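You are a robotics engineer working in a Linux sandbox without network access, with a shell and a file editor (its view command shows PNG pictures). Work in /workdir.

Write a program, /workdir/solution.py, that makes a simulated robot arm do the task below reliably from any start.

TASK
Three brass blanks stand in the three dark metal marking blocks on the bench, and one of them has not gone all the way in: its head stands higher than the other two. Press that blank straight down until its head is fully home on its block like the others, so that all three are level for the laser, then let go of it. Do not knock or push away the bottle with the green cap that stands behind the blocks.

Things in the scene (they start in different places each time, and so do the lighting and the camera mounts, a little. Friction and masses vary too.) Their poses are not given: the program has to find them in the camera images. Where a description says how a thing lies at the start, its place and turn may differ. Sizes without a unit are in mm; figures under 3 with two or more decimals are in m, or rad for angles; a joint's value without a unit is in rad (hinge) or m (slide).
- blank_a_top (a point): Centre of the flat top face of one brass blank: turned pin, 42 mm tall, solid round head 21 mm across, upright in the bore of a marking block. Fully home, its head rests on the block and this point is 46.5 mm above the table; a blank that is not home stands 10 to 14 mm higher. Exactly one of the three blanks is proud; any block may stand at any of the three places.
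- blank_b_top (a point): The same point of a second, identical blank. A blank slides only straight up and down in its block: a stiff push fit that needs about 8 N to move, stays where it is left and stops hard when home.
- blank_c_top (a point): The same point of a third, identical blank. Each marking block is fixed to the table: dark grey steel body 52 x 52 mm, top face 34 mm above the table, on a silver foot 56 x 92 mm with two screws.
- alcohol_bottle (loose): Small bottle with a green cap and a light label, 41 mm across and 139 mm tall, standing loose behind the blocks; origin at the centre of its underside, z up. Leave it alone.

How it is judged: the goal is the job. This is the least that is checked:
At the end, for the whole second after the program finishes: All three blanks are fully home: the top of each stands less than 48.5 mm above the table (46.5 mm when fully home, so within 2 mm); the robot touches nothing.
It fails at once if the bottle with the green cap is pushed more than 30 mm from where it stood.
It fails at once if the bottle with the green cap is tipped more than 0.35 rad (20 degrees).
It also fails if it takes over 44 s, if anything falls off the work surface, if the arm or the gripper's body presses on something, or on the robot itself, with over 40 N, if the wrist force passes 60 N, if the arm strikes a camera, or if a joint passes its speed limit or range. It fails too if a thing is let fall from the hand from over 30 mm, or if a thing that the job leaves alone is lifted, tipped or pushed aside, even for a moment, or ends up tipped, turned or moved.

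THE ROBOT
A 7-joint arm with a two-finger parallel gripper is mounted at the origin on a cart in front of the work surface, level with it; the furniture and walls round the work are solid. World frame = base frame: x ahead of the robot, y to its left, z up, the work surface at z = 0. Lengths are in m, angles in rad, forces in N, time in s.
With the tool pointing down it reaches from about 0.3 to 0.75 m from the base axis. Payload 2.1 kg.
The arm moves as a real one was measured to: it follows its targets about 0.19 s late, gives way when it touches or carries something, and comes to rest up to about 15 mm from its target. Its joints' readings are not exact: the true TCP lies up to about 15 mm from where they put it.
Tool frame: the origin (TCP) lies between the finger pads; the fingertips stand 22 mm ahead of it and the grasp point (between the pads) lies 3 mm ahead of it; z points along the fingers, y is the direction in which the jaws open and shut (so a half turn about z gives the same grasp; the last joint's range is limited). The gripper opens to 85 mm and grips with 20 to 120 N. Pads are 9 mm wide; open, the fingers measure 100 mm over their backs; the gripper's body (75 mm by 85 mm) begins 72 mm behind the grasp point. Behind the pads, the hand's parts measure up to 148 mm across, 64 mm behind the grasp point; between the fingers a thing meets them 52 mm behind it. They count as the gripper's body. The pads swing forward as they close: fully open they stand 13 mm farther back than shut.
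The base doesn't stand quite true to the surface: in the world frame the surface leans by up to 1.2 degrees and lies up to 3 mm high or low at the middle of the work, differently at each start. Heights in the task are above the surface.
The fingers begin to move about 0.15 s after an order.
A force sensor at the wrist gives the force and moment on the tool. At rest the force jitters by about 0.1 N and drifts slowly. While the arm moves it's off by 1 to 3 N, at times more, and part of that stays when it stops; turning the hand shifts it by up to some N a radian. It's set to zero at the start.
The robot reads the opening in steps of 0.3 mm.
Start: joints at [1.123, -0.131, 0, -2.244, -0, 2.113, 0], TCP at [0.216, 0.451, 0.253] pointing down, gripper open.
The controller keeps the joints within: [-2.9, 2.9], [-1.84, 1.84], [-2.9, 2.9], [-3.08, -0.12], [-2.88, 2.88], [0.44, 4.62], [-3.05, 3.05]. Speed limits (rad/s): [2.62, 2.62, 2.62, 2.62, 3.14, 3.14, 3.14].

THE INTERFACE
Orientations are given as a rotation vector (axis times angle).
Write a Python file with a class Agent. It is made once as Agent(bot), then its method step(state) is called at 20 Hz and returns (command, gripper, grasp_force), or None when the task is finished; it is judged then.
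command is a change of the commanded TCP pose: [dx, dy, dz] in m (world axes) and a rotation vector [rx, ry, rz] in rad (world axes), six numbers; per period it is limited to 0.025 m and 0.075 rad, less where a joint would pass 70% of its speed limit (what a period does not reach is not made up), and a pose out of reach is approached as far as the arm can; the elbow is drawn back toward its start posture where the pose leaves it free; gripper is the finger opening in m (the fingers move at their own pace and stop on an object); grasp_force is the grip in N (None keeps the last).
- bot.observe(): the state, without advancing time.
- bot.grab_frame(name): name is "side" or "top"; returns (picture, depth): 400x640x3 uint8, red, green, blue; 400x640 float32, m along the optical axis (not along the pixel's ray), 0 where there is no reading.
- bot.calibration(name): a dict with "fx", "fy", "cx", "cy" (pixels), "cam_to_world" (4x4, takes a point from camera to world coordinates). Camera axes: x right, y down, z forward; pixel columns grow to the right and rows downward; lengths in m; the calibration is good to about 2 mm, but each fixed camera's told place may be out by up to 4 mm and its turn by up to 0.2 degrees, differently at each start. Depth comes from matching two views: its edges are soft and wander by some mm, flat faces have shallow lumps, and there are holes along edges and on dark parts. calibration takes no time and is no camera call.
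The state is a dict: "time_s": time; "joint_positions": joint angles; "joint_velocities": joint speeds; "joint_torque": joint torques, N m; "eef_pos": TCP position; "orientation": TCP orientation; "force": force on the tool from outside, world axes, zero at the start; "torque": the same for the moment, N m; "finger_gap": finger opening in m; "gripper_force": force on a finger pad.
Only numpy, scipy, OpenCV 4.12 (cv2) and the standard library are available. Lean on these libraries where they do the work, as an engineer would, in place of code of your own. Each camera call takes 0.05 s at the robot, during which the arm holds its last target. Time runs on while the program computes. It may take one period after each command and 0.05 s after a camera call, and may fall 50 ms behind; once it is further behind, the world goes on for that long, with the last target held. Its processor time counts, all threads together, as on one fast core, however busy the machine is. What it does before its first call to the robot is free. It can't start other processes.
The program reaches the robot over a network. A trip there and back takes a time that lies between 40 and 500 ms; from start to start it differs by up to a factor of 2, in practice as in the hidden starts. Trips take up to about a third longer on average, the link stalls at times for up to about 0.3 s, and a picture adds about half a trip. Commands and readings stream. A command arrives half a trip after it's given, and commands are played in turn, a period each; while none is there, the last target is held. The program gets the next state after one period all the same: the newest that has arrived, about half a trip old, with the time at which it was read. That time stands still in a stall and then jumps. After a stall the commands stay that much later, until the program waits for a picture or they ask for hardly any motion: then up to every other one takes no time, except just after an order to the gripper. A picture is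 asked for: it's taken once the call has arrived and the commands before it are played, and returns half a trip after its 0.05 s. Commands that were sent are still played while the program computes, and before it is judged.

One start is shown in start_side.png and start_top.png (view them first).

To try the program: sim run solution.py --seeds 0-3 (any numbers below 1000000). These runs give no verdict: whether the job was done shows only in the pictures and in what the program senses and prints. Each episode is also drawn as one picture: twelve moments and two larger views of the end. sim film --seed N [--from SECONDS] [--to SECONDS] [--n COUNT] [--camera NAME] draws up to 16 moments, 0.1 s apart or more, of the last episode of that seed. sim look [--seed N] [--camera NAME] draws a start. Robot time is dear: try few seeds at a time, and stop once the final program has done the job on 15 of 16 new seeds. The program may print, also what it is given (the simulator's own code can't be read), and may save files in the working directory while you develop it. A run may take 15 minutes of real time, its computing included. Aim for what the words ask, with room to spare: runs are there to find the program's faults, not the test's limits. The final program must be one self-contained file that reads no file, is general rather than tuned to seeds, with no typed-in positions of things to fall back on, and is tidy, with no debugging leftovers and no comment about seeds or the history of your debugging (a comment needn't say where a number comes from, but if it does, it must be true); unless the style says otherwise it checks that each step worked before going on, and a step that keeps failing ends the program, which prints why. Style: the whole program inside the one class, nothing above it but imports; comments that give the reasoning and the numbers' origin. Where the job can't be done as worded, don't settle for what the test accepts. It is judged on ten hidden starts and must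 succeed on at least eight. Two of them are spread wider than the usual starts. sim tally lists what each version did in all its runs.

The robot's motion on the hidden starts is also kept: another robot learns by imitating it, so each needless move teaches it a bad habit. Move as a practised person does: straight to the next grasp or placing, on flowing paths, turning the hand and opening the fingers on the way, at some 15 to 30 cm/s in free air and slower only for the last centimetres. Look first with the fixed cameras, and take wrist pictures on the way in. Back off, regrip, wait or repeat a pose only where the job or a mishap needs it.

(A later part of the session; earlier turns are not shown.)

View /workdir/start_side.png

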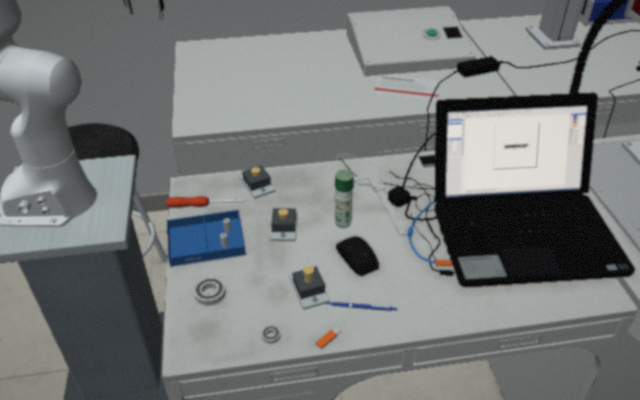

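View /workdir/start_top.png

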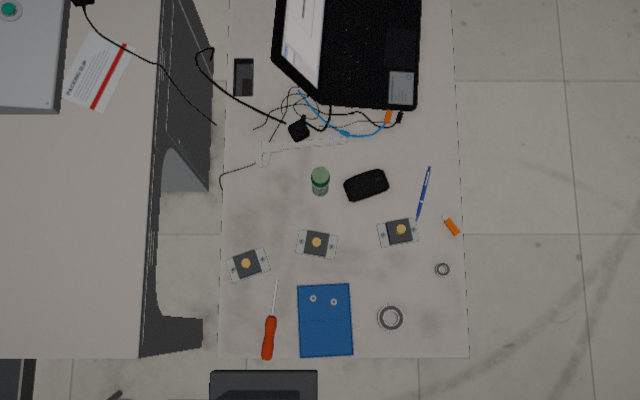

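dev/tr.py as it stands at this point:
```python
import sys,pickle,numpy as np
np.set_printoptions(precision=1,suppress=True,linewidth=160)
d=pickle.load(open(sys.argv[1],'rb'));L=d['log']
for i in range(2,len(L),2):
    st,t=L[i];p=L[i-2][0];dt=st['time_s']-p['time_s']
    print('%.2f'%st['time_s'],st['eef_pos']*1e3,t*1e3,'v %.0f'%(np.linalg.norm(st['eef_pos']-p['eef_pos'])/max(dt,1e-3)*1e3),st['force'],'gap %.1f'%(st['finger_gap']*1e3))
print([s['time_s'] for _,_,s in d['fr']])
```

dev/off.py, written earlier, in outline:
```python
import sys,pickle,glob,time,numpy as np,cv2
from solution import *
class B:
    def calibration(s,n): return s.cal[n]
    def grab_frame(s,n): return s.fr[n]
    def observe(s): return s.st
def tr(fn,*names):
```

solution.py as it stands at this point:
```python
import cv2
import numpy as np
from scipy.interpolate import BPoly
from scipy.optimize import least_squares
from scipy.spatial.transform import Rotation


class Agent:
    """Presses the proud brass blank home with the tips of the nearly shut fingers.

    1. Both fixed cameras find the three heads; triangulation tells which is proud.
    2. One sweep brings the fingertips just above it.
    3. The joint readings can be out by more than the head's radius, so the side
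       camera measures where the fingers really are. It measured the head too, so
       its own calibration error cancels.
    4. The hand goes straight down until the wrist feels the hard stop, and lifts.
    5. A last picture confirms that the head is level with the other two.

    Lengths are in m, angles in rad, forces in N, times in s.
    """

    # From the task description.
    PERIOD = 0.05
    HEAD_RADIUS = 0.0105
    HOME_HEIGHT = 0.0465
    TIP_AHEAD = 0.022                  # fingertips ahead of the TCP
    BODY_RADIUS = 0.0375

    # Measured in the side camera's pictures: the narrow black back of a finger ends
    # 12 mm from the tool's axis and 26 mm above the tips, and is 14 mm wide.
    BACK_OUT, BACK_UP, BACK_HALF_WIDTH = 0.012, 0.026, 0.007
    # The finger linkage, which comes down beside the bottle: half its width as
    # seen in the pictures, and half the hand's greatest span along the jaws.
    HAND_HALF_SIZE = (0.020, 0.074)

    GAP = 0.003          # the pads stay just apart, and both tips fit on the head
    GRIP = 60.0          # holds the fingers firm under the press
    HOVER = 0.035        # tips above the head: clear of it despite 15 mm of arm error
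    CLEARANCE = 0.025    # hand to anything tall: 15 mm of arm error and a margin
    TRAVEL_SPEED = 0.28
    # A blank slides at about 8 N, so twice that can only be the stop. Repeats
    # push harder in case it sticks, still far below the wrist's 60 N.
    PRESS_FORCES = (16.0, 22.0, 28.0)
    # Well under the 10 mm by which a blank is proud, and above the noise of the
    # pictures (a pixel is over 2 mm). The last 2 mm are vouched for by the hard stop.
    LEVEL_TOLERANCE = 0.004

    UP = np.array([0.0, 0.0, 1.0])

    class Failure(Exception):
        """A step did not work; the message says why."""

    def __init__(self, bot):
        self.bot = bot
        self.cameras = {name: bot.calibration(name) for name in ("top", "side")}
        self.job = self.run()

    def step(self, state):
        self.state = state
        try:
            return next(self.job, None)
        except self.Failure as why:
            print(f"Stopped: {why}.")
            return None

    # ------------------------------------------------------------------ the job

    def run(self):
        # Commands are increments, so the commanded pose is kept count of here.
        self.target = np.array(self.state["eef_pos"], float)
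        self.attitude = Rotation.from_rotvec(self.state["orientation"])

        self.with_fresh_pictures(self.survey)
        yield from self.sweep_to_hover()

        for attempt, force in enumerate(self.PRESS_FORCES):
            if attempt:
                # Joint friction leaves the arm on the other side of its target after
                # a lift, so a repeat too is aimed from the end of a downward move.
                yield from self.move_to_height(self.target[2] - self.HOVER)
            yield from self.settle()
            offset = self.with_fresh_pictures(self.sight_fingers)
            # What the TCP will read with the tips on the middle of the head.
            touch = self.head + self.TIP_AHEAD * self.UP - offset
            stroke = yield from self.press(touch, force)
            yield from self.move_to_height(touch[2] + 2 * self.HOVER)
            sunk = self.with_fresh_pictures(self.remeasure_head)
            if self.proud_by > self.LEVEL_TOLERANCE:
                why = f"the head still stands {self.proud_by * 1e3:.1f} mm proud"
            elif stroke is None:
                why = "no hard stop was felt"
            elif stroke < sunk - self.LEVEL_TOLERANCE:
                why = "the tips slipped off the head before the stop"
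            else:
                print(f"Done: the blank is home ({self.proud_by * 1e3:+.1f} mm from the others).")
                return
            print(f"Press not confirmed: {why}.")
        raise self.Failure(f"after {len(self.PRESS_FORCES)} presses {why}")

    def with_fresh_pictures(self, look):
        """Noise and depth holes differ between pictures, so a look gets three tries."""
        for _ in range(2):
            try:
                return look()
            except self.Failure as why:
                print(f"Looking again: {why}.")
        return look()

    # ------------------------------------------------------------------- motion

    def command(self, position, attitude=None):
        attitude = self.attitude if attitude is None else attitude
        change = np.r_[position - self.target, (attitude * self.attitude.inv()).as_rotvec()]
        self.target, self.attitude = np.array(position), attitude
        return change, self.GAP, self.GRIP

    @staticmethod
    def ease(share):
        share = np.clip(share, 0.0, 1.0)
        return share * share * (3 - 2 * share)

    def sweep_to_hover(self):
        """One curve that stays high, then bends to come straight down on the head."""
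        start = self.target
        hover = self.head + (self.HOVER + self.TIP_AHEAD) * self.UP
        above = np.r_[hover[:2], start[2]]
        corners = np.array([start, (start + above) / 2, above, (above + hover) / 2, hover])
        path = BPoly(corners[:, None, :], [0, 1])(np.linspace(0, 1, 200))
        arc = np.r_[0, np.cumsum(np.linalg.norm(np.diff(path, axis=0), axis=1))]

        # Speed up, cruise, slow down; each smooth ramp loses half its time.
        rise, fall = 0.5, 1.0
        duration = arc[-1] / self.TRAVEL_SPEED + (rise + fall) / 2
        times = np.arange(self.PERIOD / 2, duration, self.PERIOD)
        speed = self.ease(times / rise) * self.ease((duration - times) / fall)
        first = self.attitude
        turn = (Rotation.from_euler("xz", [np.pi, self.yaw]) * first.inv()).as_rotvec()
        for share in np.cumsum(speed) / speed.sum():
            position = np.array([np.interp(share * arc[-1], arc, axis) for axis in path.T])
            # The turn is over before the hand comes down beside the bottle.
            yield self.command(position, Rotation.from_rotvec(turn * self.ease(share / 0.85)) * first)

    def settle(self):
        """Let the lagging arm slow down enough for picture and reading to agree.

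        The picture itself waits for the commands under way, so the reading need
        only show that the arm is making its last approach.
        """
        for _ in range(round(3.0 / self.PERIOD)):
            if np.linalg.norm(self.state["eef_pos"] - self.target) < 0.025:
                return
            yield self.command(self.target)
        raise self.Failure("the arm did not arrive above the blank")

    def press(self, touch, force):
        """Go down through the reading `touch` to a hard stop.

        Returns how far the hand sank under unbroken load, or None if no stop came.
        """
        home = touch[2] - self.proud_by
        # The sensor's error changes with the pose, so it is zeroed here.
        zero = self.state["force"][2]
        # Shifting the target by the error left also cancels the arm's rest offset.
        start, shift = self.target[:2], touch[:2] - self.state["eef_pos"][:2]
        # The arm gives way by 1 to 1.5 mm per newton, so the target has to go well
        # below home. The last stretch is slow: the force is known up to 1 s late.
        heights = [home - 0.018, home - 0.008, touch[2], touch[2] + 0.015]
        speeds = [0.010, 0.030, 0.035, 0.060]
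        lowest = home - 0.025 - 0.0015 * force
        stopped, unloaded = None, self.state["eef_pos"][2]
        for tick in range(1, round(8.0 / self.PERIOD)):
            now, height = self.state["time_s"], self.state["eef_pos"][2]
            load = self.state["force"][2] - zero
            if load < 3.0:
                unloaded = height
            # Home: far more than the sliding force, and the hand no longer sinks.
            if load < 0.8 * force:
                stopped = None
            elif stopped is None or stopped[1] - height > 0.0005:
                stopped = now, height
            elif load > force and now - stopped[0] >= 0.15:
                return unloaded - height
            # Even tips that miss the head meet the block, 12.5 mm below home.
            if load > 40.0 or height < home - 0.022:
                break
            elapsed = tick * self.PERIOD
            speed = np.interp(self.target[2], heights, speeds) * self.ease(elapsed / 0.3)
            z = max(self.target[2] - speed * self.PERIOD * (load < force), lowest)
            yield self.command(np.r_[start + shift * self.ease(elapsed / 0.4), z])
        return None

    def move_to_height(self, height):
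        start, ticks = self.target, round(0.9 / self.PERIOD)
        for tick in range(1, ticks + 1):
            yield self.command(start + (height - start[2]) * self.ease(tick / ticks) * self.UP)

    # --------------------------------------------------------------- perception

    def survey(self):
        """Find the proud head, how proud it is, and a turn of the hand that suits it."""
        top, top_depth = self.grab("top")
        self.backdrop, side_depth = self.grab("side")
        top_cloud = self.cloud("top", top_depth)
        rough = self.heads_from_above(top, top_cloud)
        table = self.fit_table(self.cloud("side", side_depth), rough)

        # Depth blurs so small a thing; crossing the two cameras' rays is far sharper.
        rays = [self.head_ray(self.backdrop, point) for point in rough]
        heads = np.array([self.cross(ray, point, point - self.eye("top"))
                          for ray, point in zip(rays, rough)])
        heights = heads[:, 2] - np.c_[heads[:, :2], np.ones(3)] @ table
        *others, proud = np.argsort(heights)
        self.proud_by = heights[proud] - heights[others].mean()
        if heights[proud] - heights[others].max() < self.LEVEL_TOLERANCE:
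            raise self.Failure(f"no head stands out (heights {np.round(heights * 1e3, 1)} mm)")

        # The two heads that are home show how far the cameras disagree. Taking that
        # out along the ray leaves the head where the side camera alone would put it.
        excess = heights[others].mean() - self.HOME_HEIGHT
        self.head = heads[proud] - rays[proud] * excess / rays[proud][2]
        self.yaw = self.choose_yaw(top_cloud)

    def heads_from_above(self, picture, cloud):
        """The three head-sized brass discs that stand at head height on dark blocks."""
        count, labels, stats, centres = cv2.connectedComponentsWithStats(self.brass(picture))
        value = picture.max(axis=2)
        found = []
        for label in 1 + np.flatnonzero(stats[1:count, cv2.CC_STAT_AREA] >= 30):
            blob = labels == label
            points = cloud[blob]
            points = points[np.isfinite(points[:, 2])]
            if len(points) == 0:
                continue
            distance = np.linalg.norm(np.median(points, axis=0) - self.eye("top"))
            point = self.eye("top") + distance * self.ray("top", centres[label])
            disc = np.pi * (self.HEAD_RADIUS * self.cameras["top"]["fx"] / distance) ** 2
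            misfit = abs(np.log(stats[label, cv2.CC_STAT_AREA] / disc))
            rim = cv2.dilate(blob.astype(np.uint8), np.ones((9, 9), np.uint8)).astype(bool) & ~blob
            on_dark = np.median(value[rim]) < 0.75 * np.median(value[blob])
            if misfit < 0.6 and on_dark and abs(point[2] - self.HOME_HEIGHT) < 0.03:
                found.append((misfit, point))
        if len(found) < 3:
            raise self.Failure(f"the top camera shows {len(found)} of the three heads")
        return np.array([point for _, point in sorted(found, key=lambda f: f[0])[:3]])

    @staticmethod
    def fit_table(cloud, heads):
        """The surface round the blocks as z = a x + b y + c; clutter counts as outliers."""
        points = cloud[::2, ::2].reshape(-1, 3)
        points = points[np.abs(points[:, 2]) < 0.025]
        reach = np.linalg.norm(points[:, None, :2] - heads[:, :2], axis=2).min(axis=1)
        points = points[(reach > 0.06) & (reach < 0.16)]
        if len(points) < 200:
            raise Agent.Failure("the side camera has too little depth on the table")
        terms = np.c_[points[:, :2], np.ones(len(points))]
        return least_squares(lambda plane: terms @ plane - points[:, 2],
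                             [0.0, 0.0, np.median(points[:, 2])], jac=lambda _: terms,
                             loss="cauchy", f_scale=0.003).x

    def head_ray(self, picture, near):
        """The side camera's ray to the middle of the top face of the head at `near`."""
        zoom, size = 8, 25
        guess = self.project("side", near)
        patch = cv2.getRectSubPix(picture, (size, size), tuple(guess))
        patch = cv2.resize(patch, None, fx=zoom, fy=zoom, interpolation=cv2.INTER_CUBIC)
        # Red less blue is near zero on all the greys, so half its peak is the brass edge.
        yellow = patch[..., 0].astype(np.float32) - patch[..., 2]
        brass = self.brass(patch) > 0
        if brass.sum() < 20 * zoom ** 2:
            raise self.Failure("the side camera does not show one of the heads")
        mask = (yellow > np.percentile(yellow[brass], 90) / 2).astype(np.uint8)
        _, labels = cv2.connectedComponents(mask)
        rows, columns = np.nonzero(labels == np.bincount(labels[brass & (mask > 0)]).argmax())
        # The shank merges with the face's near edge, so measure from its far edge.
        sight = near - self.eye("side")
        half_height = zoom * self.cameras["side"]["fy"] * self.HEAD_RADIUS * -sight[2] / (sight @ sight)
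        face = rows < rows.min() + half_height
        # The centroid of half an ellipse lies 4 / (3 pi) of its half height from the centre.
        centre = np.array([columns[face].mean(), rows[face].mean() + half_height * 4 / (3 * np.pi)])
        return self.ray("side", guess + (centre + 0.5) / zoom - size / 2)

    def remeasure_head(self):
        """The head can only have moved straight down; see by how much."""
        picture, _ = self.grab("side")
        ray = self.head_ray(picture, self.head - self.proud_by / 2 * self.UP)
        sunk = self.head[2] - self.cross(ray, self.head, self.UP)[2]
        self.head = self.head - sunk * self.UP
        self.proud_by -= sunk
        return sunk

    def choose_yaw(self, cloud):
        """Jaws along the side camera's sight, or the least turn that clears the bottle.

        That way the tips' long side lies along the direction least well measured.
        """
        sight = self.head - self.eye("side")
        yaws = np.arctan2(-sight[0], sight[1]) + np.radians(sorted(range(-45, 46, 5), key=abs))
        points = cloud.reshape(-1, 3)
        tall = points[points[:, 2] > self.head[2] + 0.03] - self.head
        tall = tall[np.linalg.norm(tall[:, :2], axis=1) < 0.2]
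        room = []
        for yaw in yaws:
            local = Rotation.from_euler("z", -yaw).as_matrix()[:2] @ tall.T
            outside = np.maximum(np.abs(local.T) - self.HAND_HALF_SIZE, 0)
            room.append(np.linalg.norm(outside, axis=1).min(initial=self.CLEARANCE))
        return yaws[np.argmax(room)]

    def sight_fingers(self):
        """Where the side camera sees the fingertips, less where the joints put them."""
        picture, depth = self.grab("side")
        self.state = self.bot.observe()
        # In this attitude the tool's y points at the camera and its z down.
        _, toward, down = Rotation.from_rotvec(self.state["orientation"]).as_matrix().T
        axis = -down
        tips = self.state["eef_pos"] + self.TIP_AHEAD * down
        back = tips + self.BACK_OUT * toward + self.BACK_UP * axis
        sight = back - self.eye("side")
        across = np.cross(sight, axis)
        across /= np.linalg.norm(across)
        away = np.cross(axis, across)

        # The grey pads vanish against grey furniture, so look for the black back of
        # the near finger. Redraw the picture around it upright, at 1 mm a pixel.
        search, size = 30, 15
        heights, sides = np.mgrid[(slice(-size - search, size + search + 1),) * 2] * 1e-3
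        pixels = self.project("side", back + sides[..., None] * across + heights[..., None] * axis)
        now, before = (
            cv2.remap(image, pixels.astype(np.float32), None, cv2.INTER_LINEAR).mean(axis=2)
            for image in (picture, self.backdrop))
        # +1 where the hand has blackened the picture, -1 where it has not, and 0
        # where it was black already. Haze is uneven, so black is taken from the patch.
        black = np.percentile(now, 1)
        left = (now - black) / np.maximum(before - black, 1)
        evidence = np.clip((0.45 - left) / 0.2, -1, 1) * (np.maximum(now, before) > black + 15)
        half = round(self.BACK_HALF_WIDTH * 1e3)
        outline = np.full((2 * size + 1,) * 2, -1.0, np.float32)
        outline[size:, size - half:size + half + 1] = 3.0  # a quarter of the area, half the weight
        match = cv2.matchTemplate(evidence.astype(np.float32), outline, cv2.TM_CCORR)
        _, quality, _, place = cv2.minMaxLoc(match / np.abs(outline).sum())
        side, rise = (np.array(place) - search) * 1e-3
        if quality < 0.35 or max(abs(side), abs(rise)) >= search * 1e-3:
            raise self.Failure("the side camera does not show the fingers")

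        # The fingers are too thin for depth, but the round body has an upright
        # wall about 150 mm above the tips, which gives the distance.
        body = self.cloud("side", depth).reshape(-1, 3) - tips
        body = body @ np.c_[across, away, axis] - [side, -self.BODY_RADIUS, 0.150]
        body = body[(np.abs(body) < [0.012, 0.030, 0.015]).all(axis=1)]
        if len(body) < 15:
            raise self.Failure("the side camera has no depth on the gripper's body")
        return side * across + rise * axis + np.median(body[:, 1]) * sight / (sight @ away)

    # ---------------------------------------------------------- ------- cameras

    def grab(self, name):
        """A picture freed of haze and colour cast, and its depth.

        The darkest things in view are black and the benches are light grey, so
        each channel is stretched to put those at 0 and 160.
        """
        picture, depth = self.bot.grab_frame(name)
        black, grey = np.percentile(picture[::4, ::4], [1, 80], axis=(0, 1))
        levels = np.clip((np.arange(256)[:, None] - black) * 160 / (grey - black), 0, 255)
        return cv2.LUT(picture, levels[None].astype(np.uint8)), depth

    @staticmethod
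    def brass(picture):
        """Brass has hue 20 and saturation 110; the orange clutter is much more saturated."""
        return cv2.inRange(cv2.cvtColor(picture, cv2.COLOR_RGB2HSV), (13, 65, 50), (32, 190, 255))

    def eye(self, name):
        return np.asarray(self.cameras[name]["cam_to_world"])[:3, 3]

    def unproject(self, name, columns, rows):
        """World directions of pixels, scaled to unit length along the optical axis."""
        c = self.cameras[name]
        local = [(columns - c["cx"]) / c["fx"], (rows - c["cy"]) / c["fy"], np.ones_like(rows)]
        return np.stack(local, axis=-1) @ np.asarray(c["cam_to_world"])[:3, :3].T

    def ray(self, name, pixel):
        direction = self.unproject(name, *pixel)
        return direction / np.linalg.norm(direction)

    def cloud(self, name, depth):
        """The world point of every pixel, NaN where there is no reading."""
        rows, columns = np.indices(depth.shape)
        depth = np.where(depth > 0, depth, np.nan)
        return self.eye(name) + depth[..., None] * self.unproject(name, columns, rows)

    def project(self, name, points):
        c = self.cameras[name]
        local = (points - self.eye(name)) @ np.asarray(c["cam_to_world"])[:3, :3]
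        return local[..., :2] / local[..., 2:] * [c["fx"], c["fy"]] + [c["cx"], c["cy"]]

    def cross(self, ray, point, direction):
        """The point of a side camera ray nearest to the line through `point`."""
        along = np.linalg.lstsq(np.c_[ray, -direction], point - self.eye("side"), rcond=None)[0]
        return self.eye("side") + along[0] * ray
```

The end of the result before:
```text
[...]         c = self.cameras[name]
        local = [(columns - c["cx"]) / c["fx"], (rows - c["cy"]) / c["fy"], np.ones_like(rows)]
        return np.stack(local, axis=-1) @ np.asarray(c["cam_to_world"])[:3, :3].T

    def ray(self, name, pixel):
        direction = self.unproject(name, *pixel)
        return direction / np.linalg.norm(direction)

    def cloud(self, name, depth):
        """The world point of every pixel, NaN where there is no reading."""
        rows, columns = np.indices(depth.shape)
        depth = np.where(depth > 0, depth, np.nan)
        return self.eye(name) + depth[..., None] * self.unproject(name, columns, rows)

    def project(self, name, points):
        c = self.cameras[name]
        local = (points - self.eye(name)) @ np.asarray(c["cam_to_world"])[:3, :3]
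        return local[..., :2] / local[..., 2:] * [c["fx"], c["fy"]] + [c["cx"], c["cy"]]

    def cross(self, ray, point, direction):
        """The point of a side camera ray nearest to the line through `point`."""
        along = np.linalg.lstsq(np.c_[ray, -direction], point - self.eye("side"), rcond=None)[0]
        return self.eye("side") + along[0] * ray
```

```bash
cd /workdir; sed -i 's|# ---------------------------------------------------------- ------- cameras|# ------------------------------------------------------------------ cameras|; s|"""Brass has hue 20 and saturation 110; the orange clutter is much more saturated."""|"""Brass is near hue 20 and saturation 115; the orange clutter is far more saturated."""|' solution.py; sim run solution.py --seeds 100-107
```

```text
seed 100: ran (10.1 s)
  peaks (forces smoothed over 0.04 s; joint_speed as a share of its limit): {'wrist_N': 18.95, 'joint_speed': 0.3}
  printed:
    Done: the blank is home (+2.5 mm from the others).
seed 101: ran (11.01 s)
  peaks (forces smoothed over 0.04 s; joint_speed as a share of its limit): {'wrist_N': 18.71, 'joint_speed': 0.28}
  printed:
    Done: the blank is home (-0.0 mm from the others).
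seed 102: ran (10.25 s)
  peaks (forces smoothed over 0.04 s; joint_speed as a share of its limit): {'wrist_N': 20.0, 'joint_speed': 0.25}
  printed:
    Done: the blank is home (-0.2 mm from the others).
seed 103: ran (11.14 s)
  peaks (forces smoothed over 0.04 s; joint_speed as a share of its limit): {'wrist_N': 20.32, 'joint_speed': 0.31}
  printed:
    Done: the blank is home (-0.8 mm from the others).
seed 104: ran (8.97 s)
  peaks (forces smoothed over 0.04 s; joint_speed as a share of its limit): {'wrist_N': 21.95, 'joint_speed': 0.21}
  printed:
    Done: the blank is home (+0.5 mm from the others).
seed 105: ran (11.17 s)
  peaks (forces smoothed over 0.04 s; joint_speed as a share of its limit): {'wrist_N': 19.91, 'joint_speed': 0.27}
  printed:
    Done: the blank is home (-0.6 mm from the others).
seed 106: ran (11.45 s)
  peaks (forces smoothed over 0.04 s; joint_speed as a share of its limit): {'wrist_N': 18.15, 'joint_speed': 0.29}
  printed:
    Done: the blank is home (+0.5 mm from the others).
seed 107: ran (9.83 s)
  peaks (forces smoothed over 0.04 s; joint_speed as a share of its limit): {'wrist_N': 19.55, 'joint_speed': 0.31}
  printed:
    Done: the blank is home (-0.4 mm from the others).
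seed 100 drawn, picture: /workdir/pics/film_25_100.png
seed 101 drawn, picture: /workdir/pics/film_25_101.png
seed 102 drawn, picture: /workdir/pics/film_25_102.png
seed 103 drawn, picture: /workdir/pics/film_25_103.png
seed 104 drawn, picture: /workdir/pics/film_25_104.png
seed 105 drawn, picture: /workdir/pics/film_25_105.png
seed 106 drawn, picture: /workdir/pics/film_25_106.png
seed 107 drawn, picture: /workdir/pics/film_25_107.png
8 run
```

```bash
cd /workdir; cat solution.py dev/wrap.txt > dev/t.py; sim run dev/t.py --seeds 100; f=$(ls dev/run_*.pkl | tail -1); python3 dev/tr.py $f | tail -22; python3 - $f <<'E'
import sys;sys.path.insert(0,'dev')
from off import *
d=pickle.load(open(sys.argv[1],'rb'));b=B();b.cal=d['cal'];b.fr={n:x for n,x,_ in d['fr'][:2]};a=Agent(b);_,o=tr(a.survey,'heights','heads');print(o['heights']*1e3,o['heads']*1e3)
rows=[]
for im in (d['fr'][1][1][0],d['fr'][-1][1][0]):
    rows.append(np.hstack([cv2.resize(cv2.getRectSubPix(im,(40,40),tuple(a.project('side',np.r_[h[:2],.046])))[...,::-1],(400,400),interpolation=cv2.INTER_CUBIC) for h in o['heads']]))
cv2.imwrite('dev/v9.png',np.vstack(rows))
E
```

View /workdir/dev/v9.png

View /workdir/pics/film_25_100.png

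```text
seed 100: ran (10.1 s)
  peaks (forces smoothed over 0.04 s; joint_speed as a share of its limit): {'wrist_N': 18.95, 'joint_speed': 0.3}
  printed:
    head [ 488.4 -389.9   54.7] proud 12.9 yaw -5
    t 5.18 off [-4.4  8.3 -8.9] rest [-5.4  5.3 -2.9]
    t 7.42 stroke 13.7 stop-home [-0.1  2.   1.5] F [-5.1  3.8 16.1]
    Done: the blank is home (+2.5 mm from the others).
    /workdir/dev/run_1799224618108.pkl
seed 100 drawn, picture: /workdir/pics/film_26_100.png
1 run
6.33 [ 492.7 -395.9   84.9] [ 498.2 -403.5   66.5] v 4 [-4.4  2.6  7.7] gap 2.9
6.42 [ 492.7 -395.9   84.5] [ 498.2 -403.5   63.5] v 4 [-4.1  2.3  7.5] gap 2.9
6.52 [ 492.7 -395.9   84. ] [ 498.2 -403.5   60.9] v 5 [-4.4  2.3  7.6] gap 2.9
6.58 [ 492.7 -396.    83.5] [ 498.2 -403.5   58.7] v 7 [-4.1  2.1  7.8] gap 2.9
6.73 [ 492.6 -396.    81.1] [ 498.2 -403.5   57. ] v 16 [-3.9  2.8  8. ] gap 2.9
6.82 [ 492.6 -396.    79.1] [ 498.2 -403.5   55.6] v 24 [-4.5  2.5  7.8] gap 2.9
6.89 [ 492.6 -396.    77.1] [ 498.2 -403.5   54.5] v 26 [-4.9  2.8  8.3] gap 2.9
7.03 [ 492.7 -396.3   74.2] [ 498.2 -403.5   53.5] v 22 [-7.1  5.6 13.9] gap 2.9
7.13 [ 492.7 -396.2   74.2] [ 498.2 -403.5   52.5] v 1 [-6.6  4.7 15.1] gap 2.9
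7.23 [ 492.7 -396.1   74.2] [ 498.2 -403.5   51.5] v 1 [-6.3  4.3 15.7] gap 2.9
7.33 [ 492.7 -396.2   74.1] [ 498.2 -403.5   50.5] v 0 [-6.2  4.6 16. ] gap 2.9
7.42 [ 492.7 -396.2   74.1] [ 498.2 -403.5   50.9] v 0 [-6.4  4.5 16.4] gap 2.9
7.53 [ 492.7 -396.2   74.1] [ 498.2 -403.5   57.8] v 0 [-6.4  4.6 16.9] gap 2.9
7.61 [ 492.7 -396.2   74. ] [ 498.2 -403.5   69.9] v 0 [-6.5  4.6 17.4] gap 2.9
7.72 [ 492.7 -396.2   74. ] [ 498.2 -403.5   85.5] v 0 [-6.6  4.8 18. ] gap 2.9
7.83 [ 492.7 -396.2   74.1] [ 498.2 -403.5  102.8] v 1 [-6.1  4.5 15.8] gap 2.9
7.92 [ 492.8 -396.2   74.3] [ 498.2 -403.5  120.1] v 2 [-5.5  4.1 11.4] gap 2.9
8.03 [ 492.9 -396.2   74.6] [ 498.2 -403.5  135.7] v 3 [-4.1  2.9  2.9] gap 2.9
8.11 [ 494.  -397.    75.8] [ 498.2 -403.5  147.8] v 24 [-2.2  0.8 -0.7] gap 2.9
8.21 [ 497.6 -400.3   81.9] [ 498.2 -403.5  154.6] v 78 [-1.4  0.6 -1. ] gap 2.9
8.32 [ 500.8 -402.9   97. ] [ 498.2 -403.5  155.6] v 133 [-1.4 -0.6 -0.3] gap 2.9
[0.2583, 0.6083, 5.1833, 8.7083]
[52.8 52.7 65.7] [[ 621.4 -151.9   48.6]
 [ 495.2 -185.6   50. ]
 [ 487.9 -395.7   61. ]]
```

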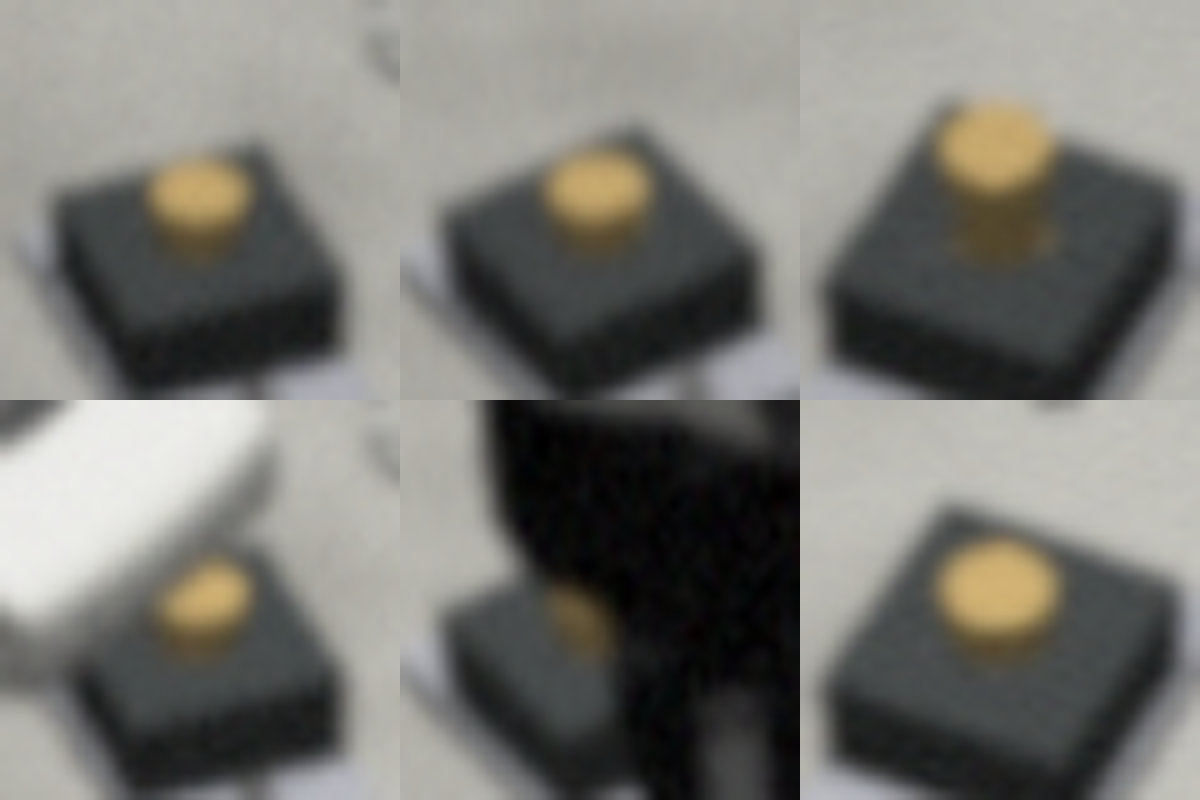

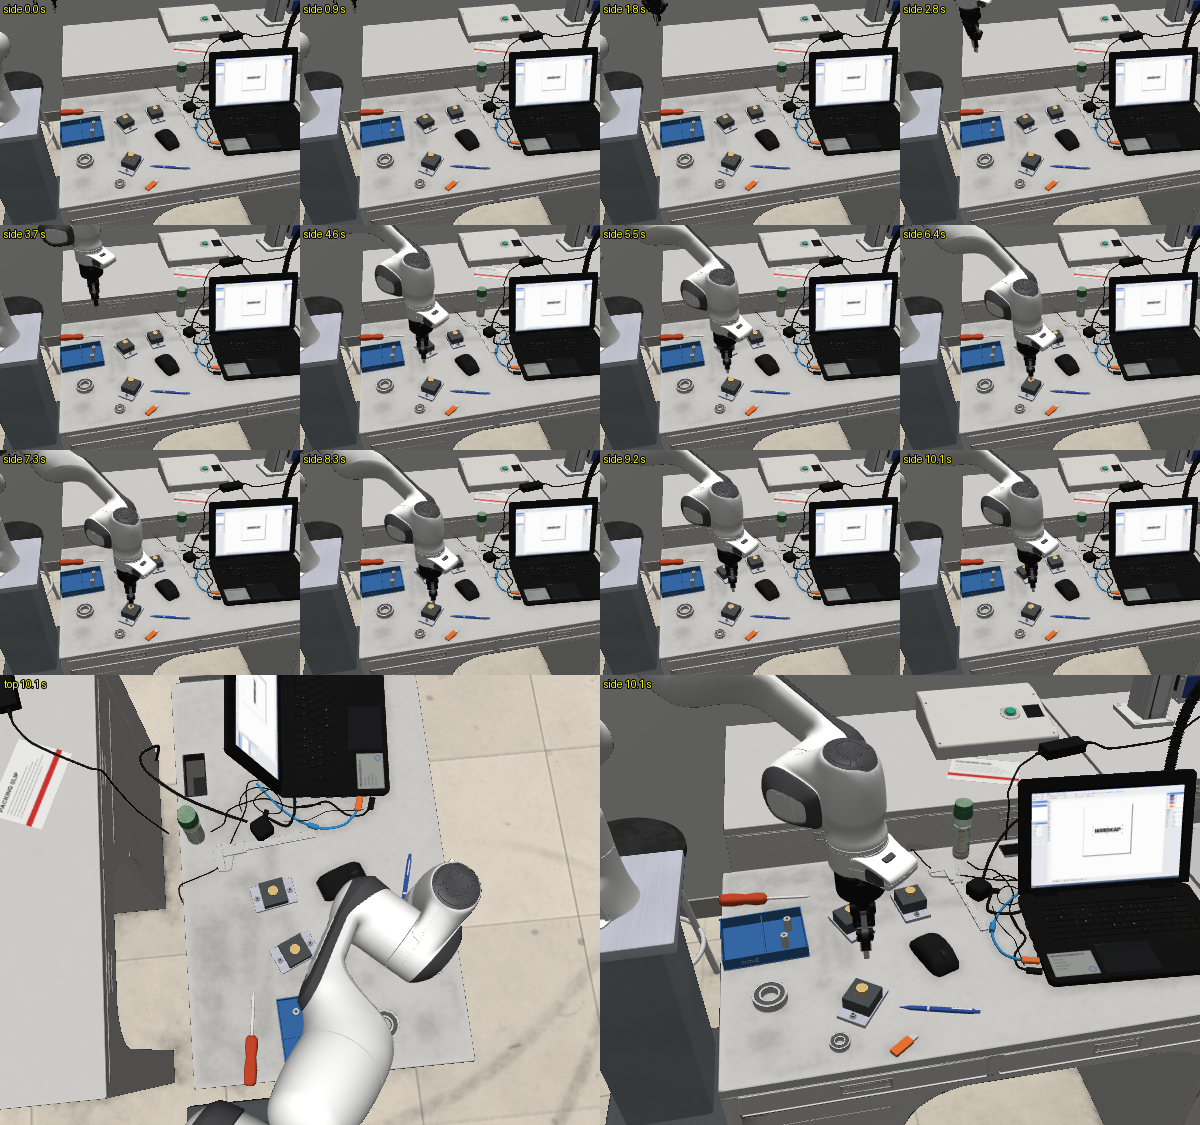

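```bash
cd /workdir; sim run solution.py --seeds 108-115; sim tally; python3 - <<'E'
import cv2,glob,numpy as np
I=[]
for s in range(100,116):
    f=sorted(glob.glob(f'pics/film_*_{s}.png'))[0];im=cv2.imread(f);I.append(cv2.resize(im[800:1050,740:1040],(480,400),interpolation=cv2.INTER_CUBIC))
cv2.imwrite('dev/v10.png',np.vstack([np.hstack(I[k:k+4]) for k in range(0,16,4)]))
E
```

View /workdir/dev/v10.png

```text
seed 108: ran (10.8 s)
  peaks (forces smoothed over 0.04 s; joint_speed as a share of its limit): {'wrist_N': 19.32, 'joint_speed': 0.28}
  printed:
    Done: the blank is home (-1.6 mm from the others).
seed 109: ran (10.92 s)
  peaks (forces smoothed over 0.04 s; joint_speed as a share of its limit): {'wrist_N': 18.59, 'joint_speed': 0.3}
  printed:
    Done: the blank is home (-0.2 mm from the others).
seed 110: ran (10.48 s)
  peaks (forces smoothed over 0.04 s; joint_speed as a share of its limit): {'wrist_N': 19.76, 'joint_speed': 0.32}
  printed:
    Done: the blank is home (-0.8 mm from the others).
seed 111: ran (9.68 s)
  peaks (forces smoothed over 0.04 s; joint_speed as a share of its limit): {'wrist_N': 20.81, 'joint_speed': 0.32}
  printed:
    Done: the blank is home (-1.2 mm from the others).
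seed 112: ran (9.58 s)
  peaks (forces smoothed over 0.04 s; joint_speed as a share of its limit): {'wrist_N': 20.25, 'joint_speed': 0.23}
  printed:
    Done: the blank is home (-0.7 mm from the others).
seed 113: ran (10.32 s)
  peaks (forces smoothed over 0.04 s; joint_speed as a share of its limit): {'wrist_N': 18.71, 'joint_speed': 0.26}
  printed:
    Done: the blank is home (-0.0 mm from the others).
seed 114: ran (9.52 s)
  peaks (forces smoothed over 0.04 s; joint_speed as a share of its limit): {'wrist_N': 19.65, 'joint_speed': 0.25}
  printed:
    Done: the blank is home (-1.1 mm from the others).
seed 115: ran (10.62 s)
  peaks (forces smoothed over 0.04 s; joint_speed as a share of its limit): {'wrist_N': 19.44, 'joint_speed': 0.26}
  printed:
    Done: the blank is home (-0.5 mm from the others).
seed 108 drawn, picture: /workdir/pics/film_34_108.png
seed 109 drawn, picture: /workdir/pics/film_34_109.png
seed 110 drawn, picture: /workdir/pics/film_34_110.png
seed 111 drawn, picture: /workdir/pics/film_34_111.png
seed 112 drawn, picture: /workdir/pics/film_34_112.png
seed 113 drawn, picture: /workdir/pics/film_34_113.png
seed 114 drawn, picture: /workdir/pics/film_34_114.png
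seed 115 drawn, picture: /workdir/pics/film_34_115.png
8 run
version 1, dev/cap.py: 4 runs, on seeds 0-3; peak wrist force 0 N, highest fall 0 mm, largest shift of a thing to be left alone 0 mm
version 2, dev/ex.py: 3 runs, on seeds 0-2; peak wrist force 29 N, highest fall 0 mm, largest shift of a thing to be left alone 0 mm
version 3, dev/yaw.py: 1 runs, on seeds 0; peak wrist force 1 N, highest fall 0 mm, largest shift of a thing to be left alone 0 mm
version 4, dev/t.py: 4 runs, on seeds 3-6; peak wrist force 20 N, highest fall 0 mm, largest shift of a thing to be left alone 0 mm
version 5, dev/t_yaw.py: 2 runs, on seeds 7-8; peak wrist force 22 N, highest fall 0 mm, largest shift of a thing to be left alone 0 mm
version 6, dev/t_miss.py: 1 runs, on seeds 4; peak wrist force 26 N, highest fall 0 mm, largest shift of a thing to be left alone 0 mm
version 7, dev/t_miss.py: 1 runs, on seeds 4; peak wrist force 25 N, highest fall 0 mm, largest shift of a thing to be left alone 0 mm
version 8, dev/t.py: 1 runs, on seeds 14; peak wrist force 19 N, highest fall 0 mm, largest shift of a thing to be left alone 0 mm
version 9, solution.py as it stands: 16 runs, on seeds 100-115; peak wrist force 22 N, highest fall 0 mm, largest shift of a thing to be left alone 0 mm
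version 10, dev/t.py: 1 runs, on seeds 100; peak wrist force 19 N, highest fall 0 mm, largest shift of a thing to be left alone 0 mm
```

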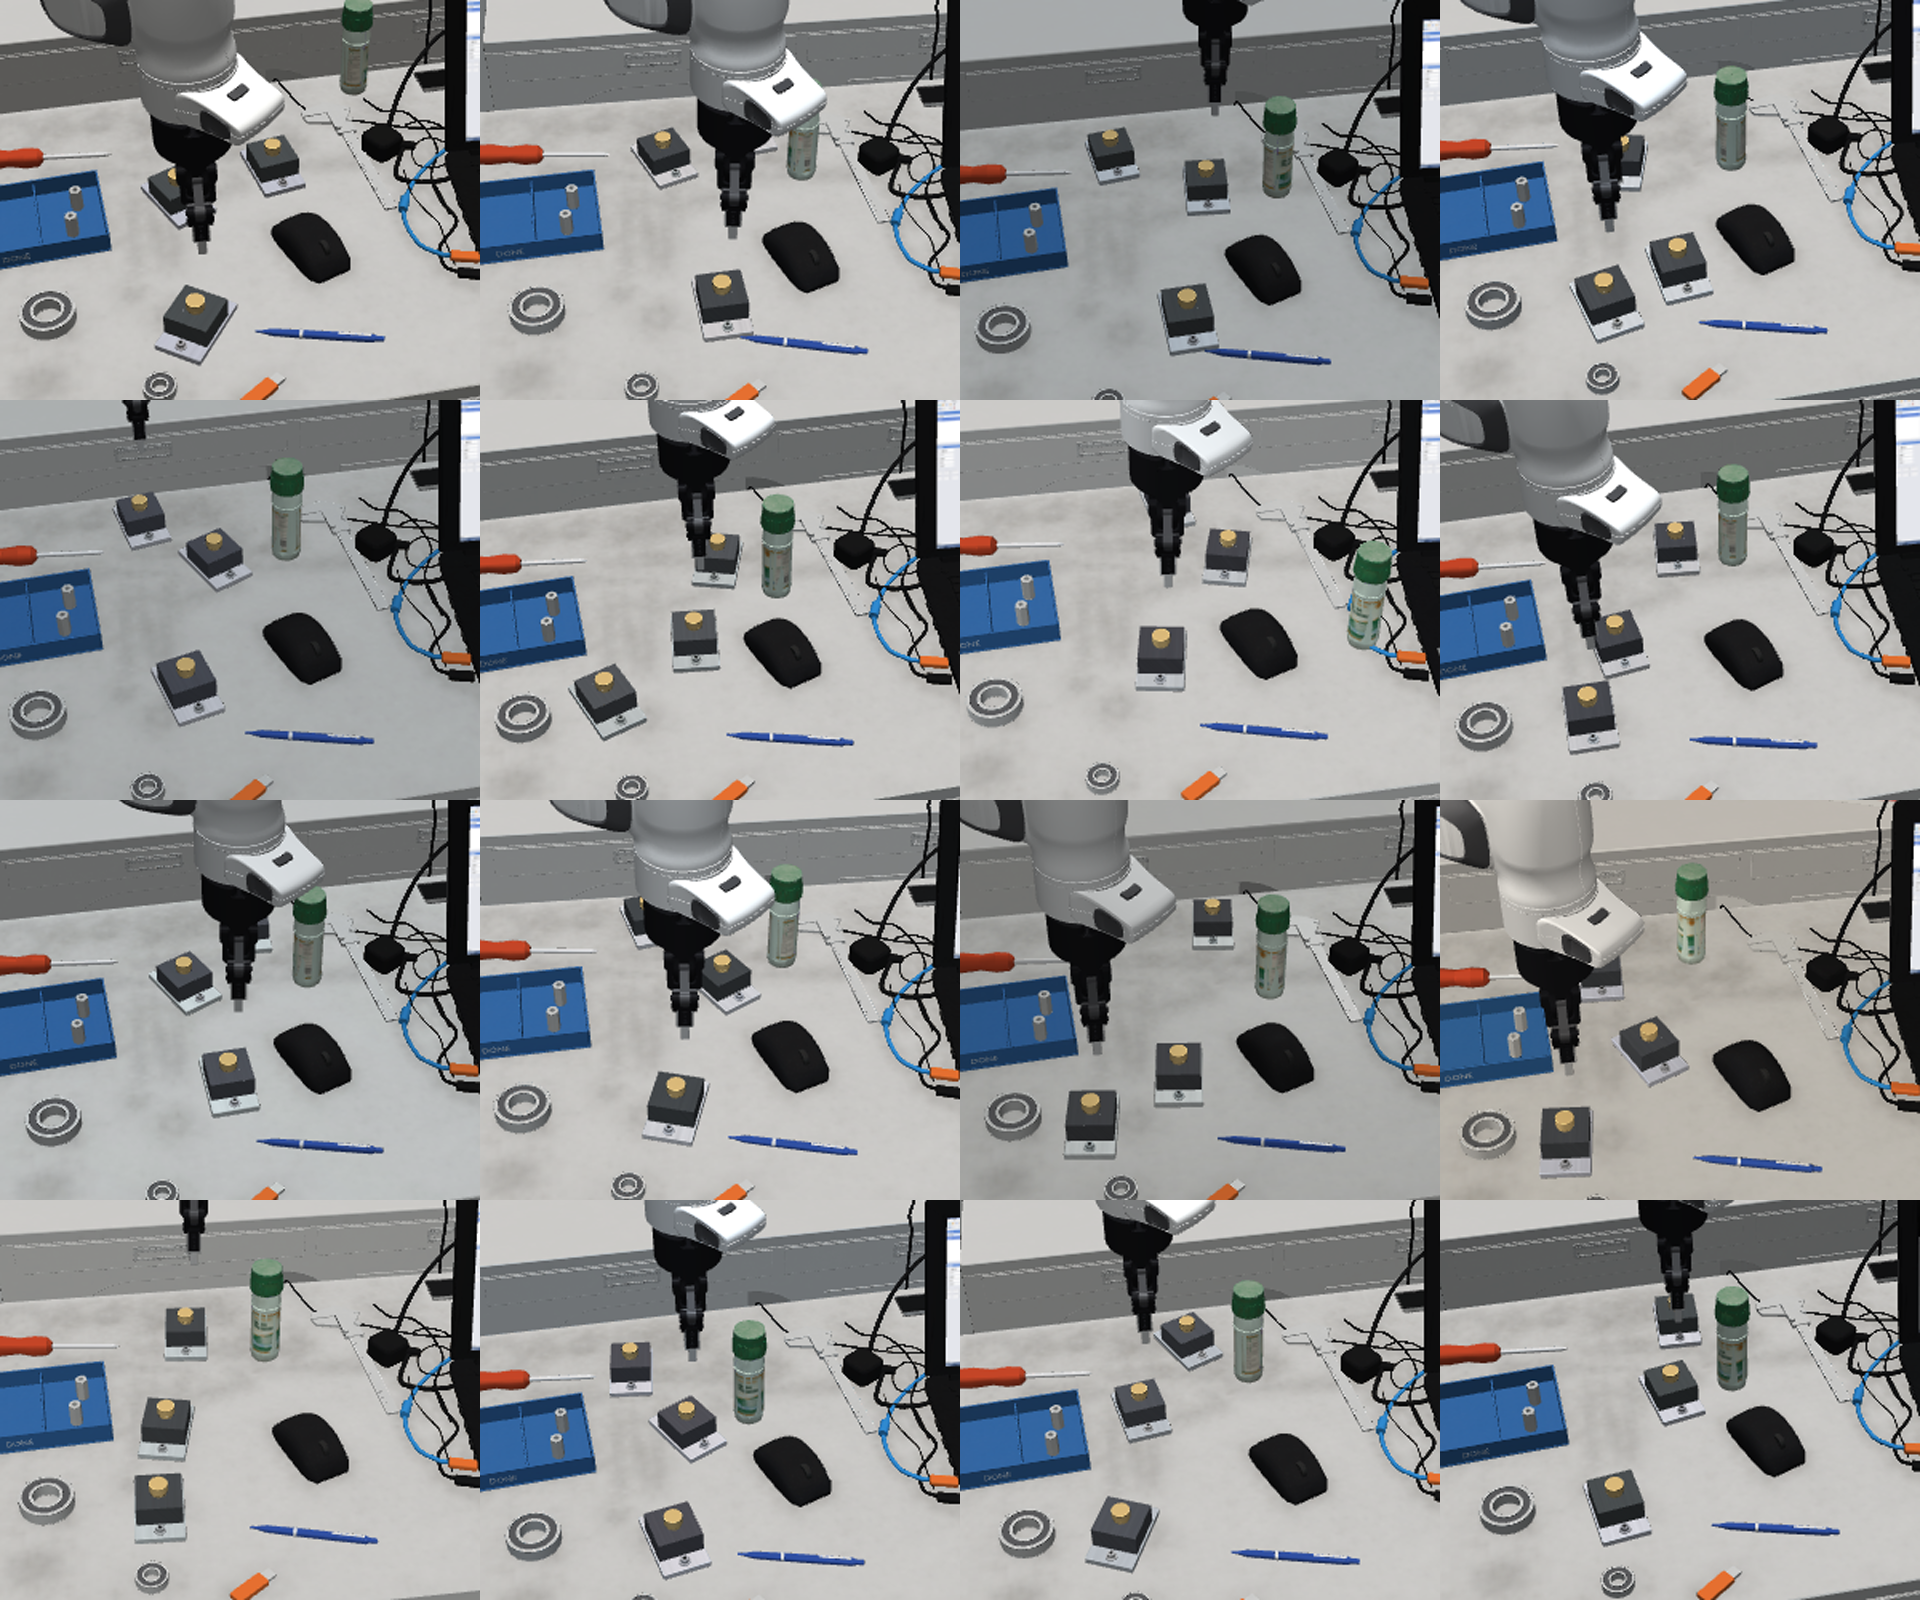

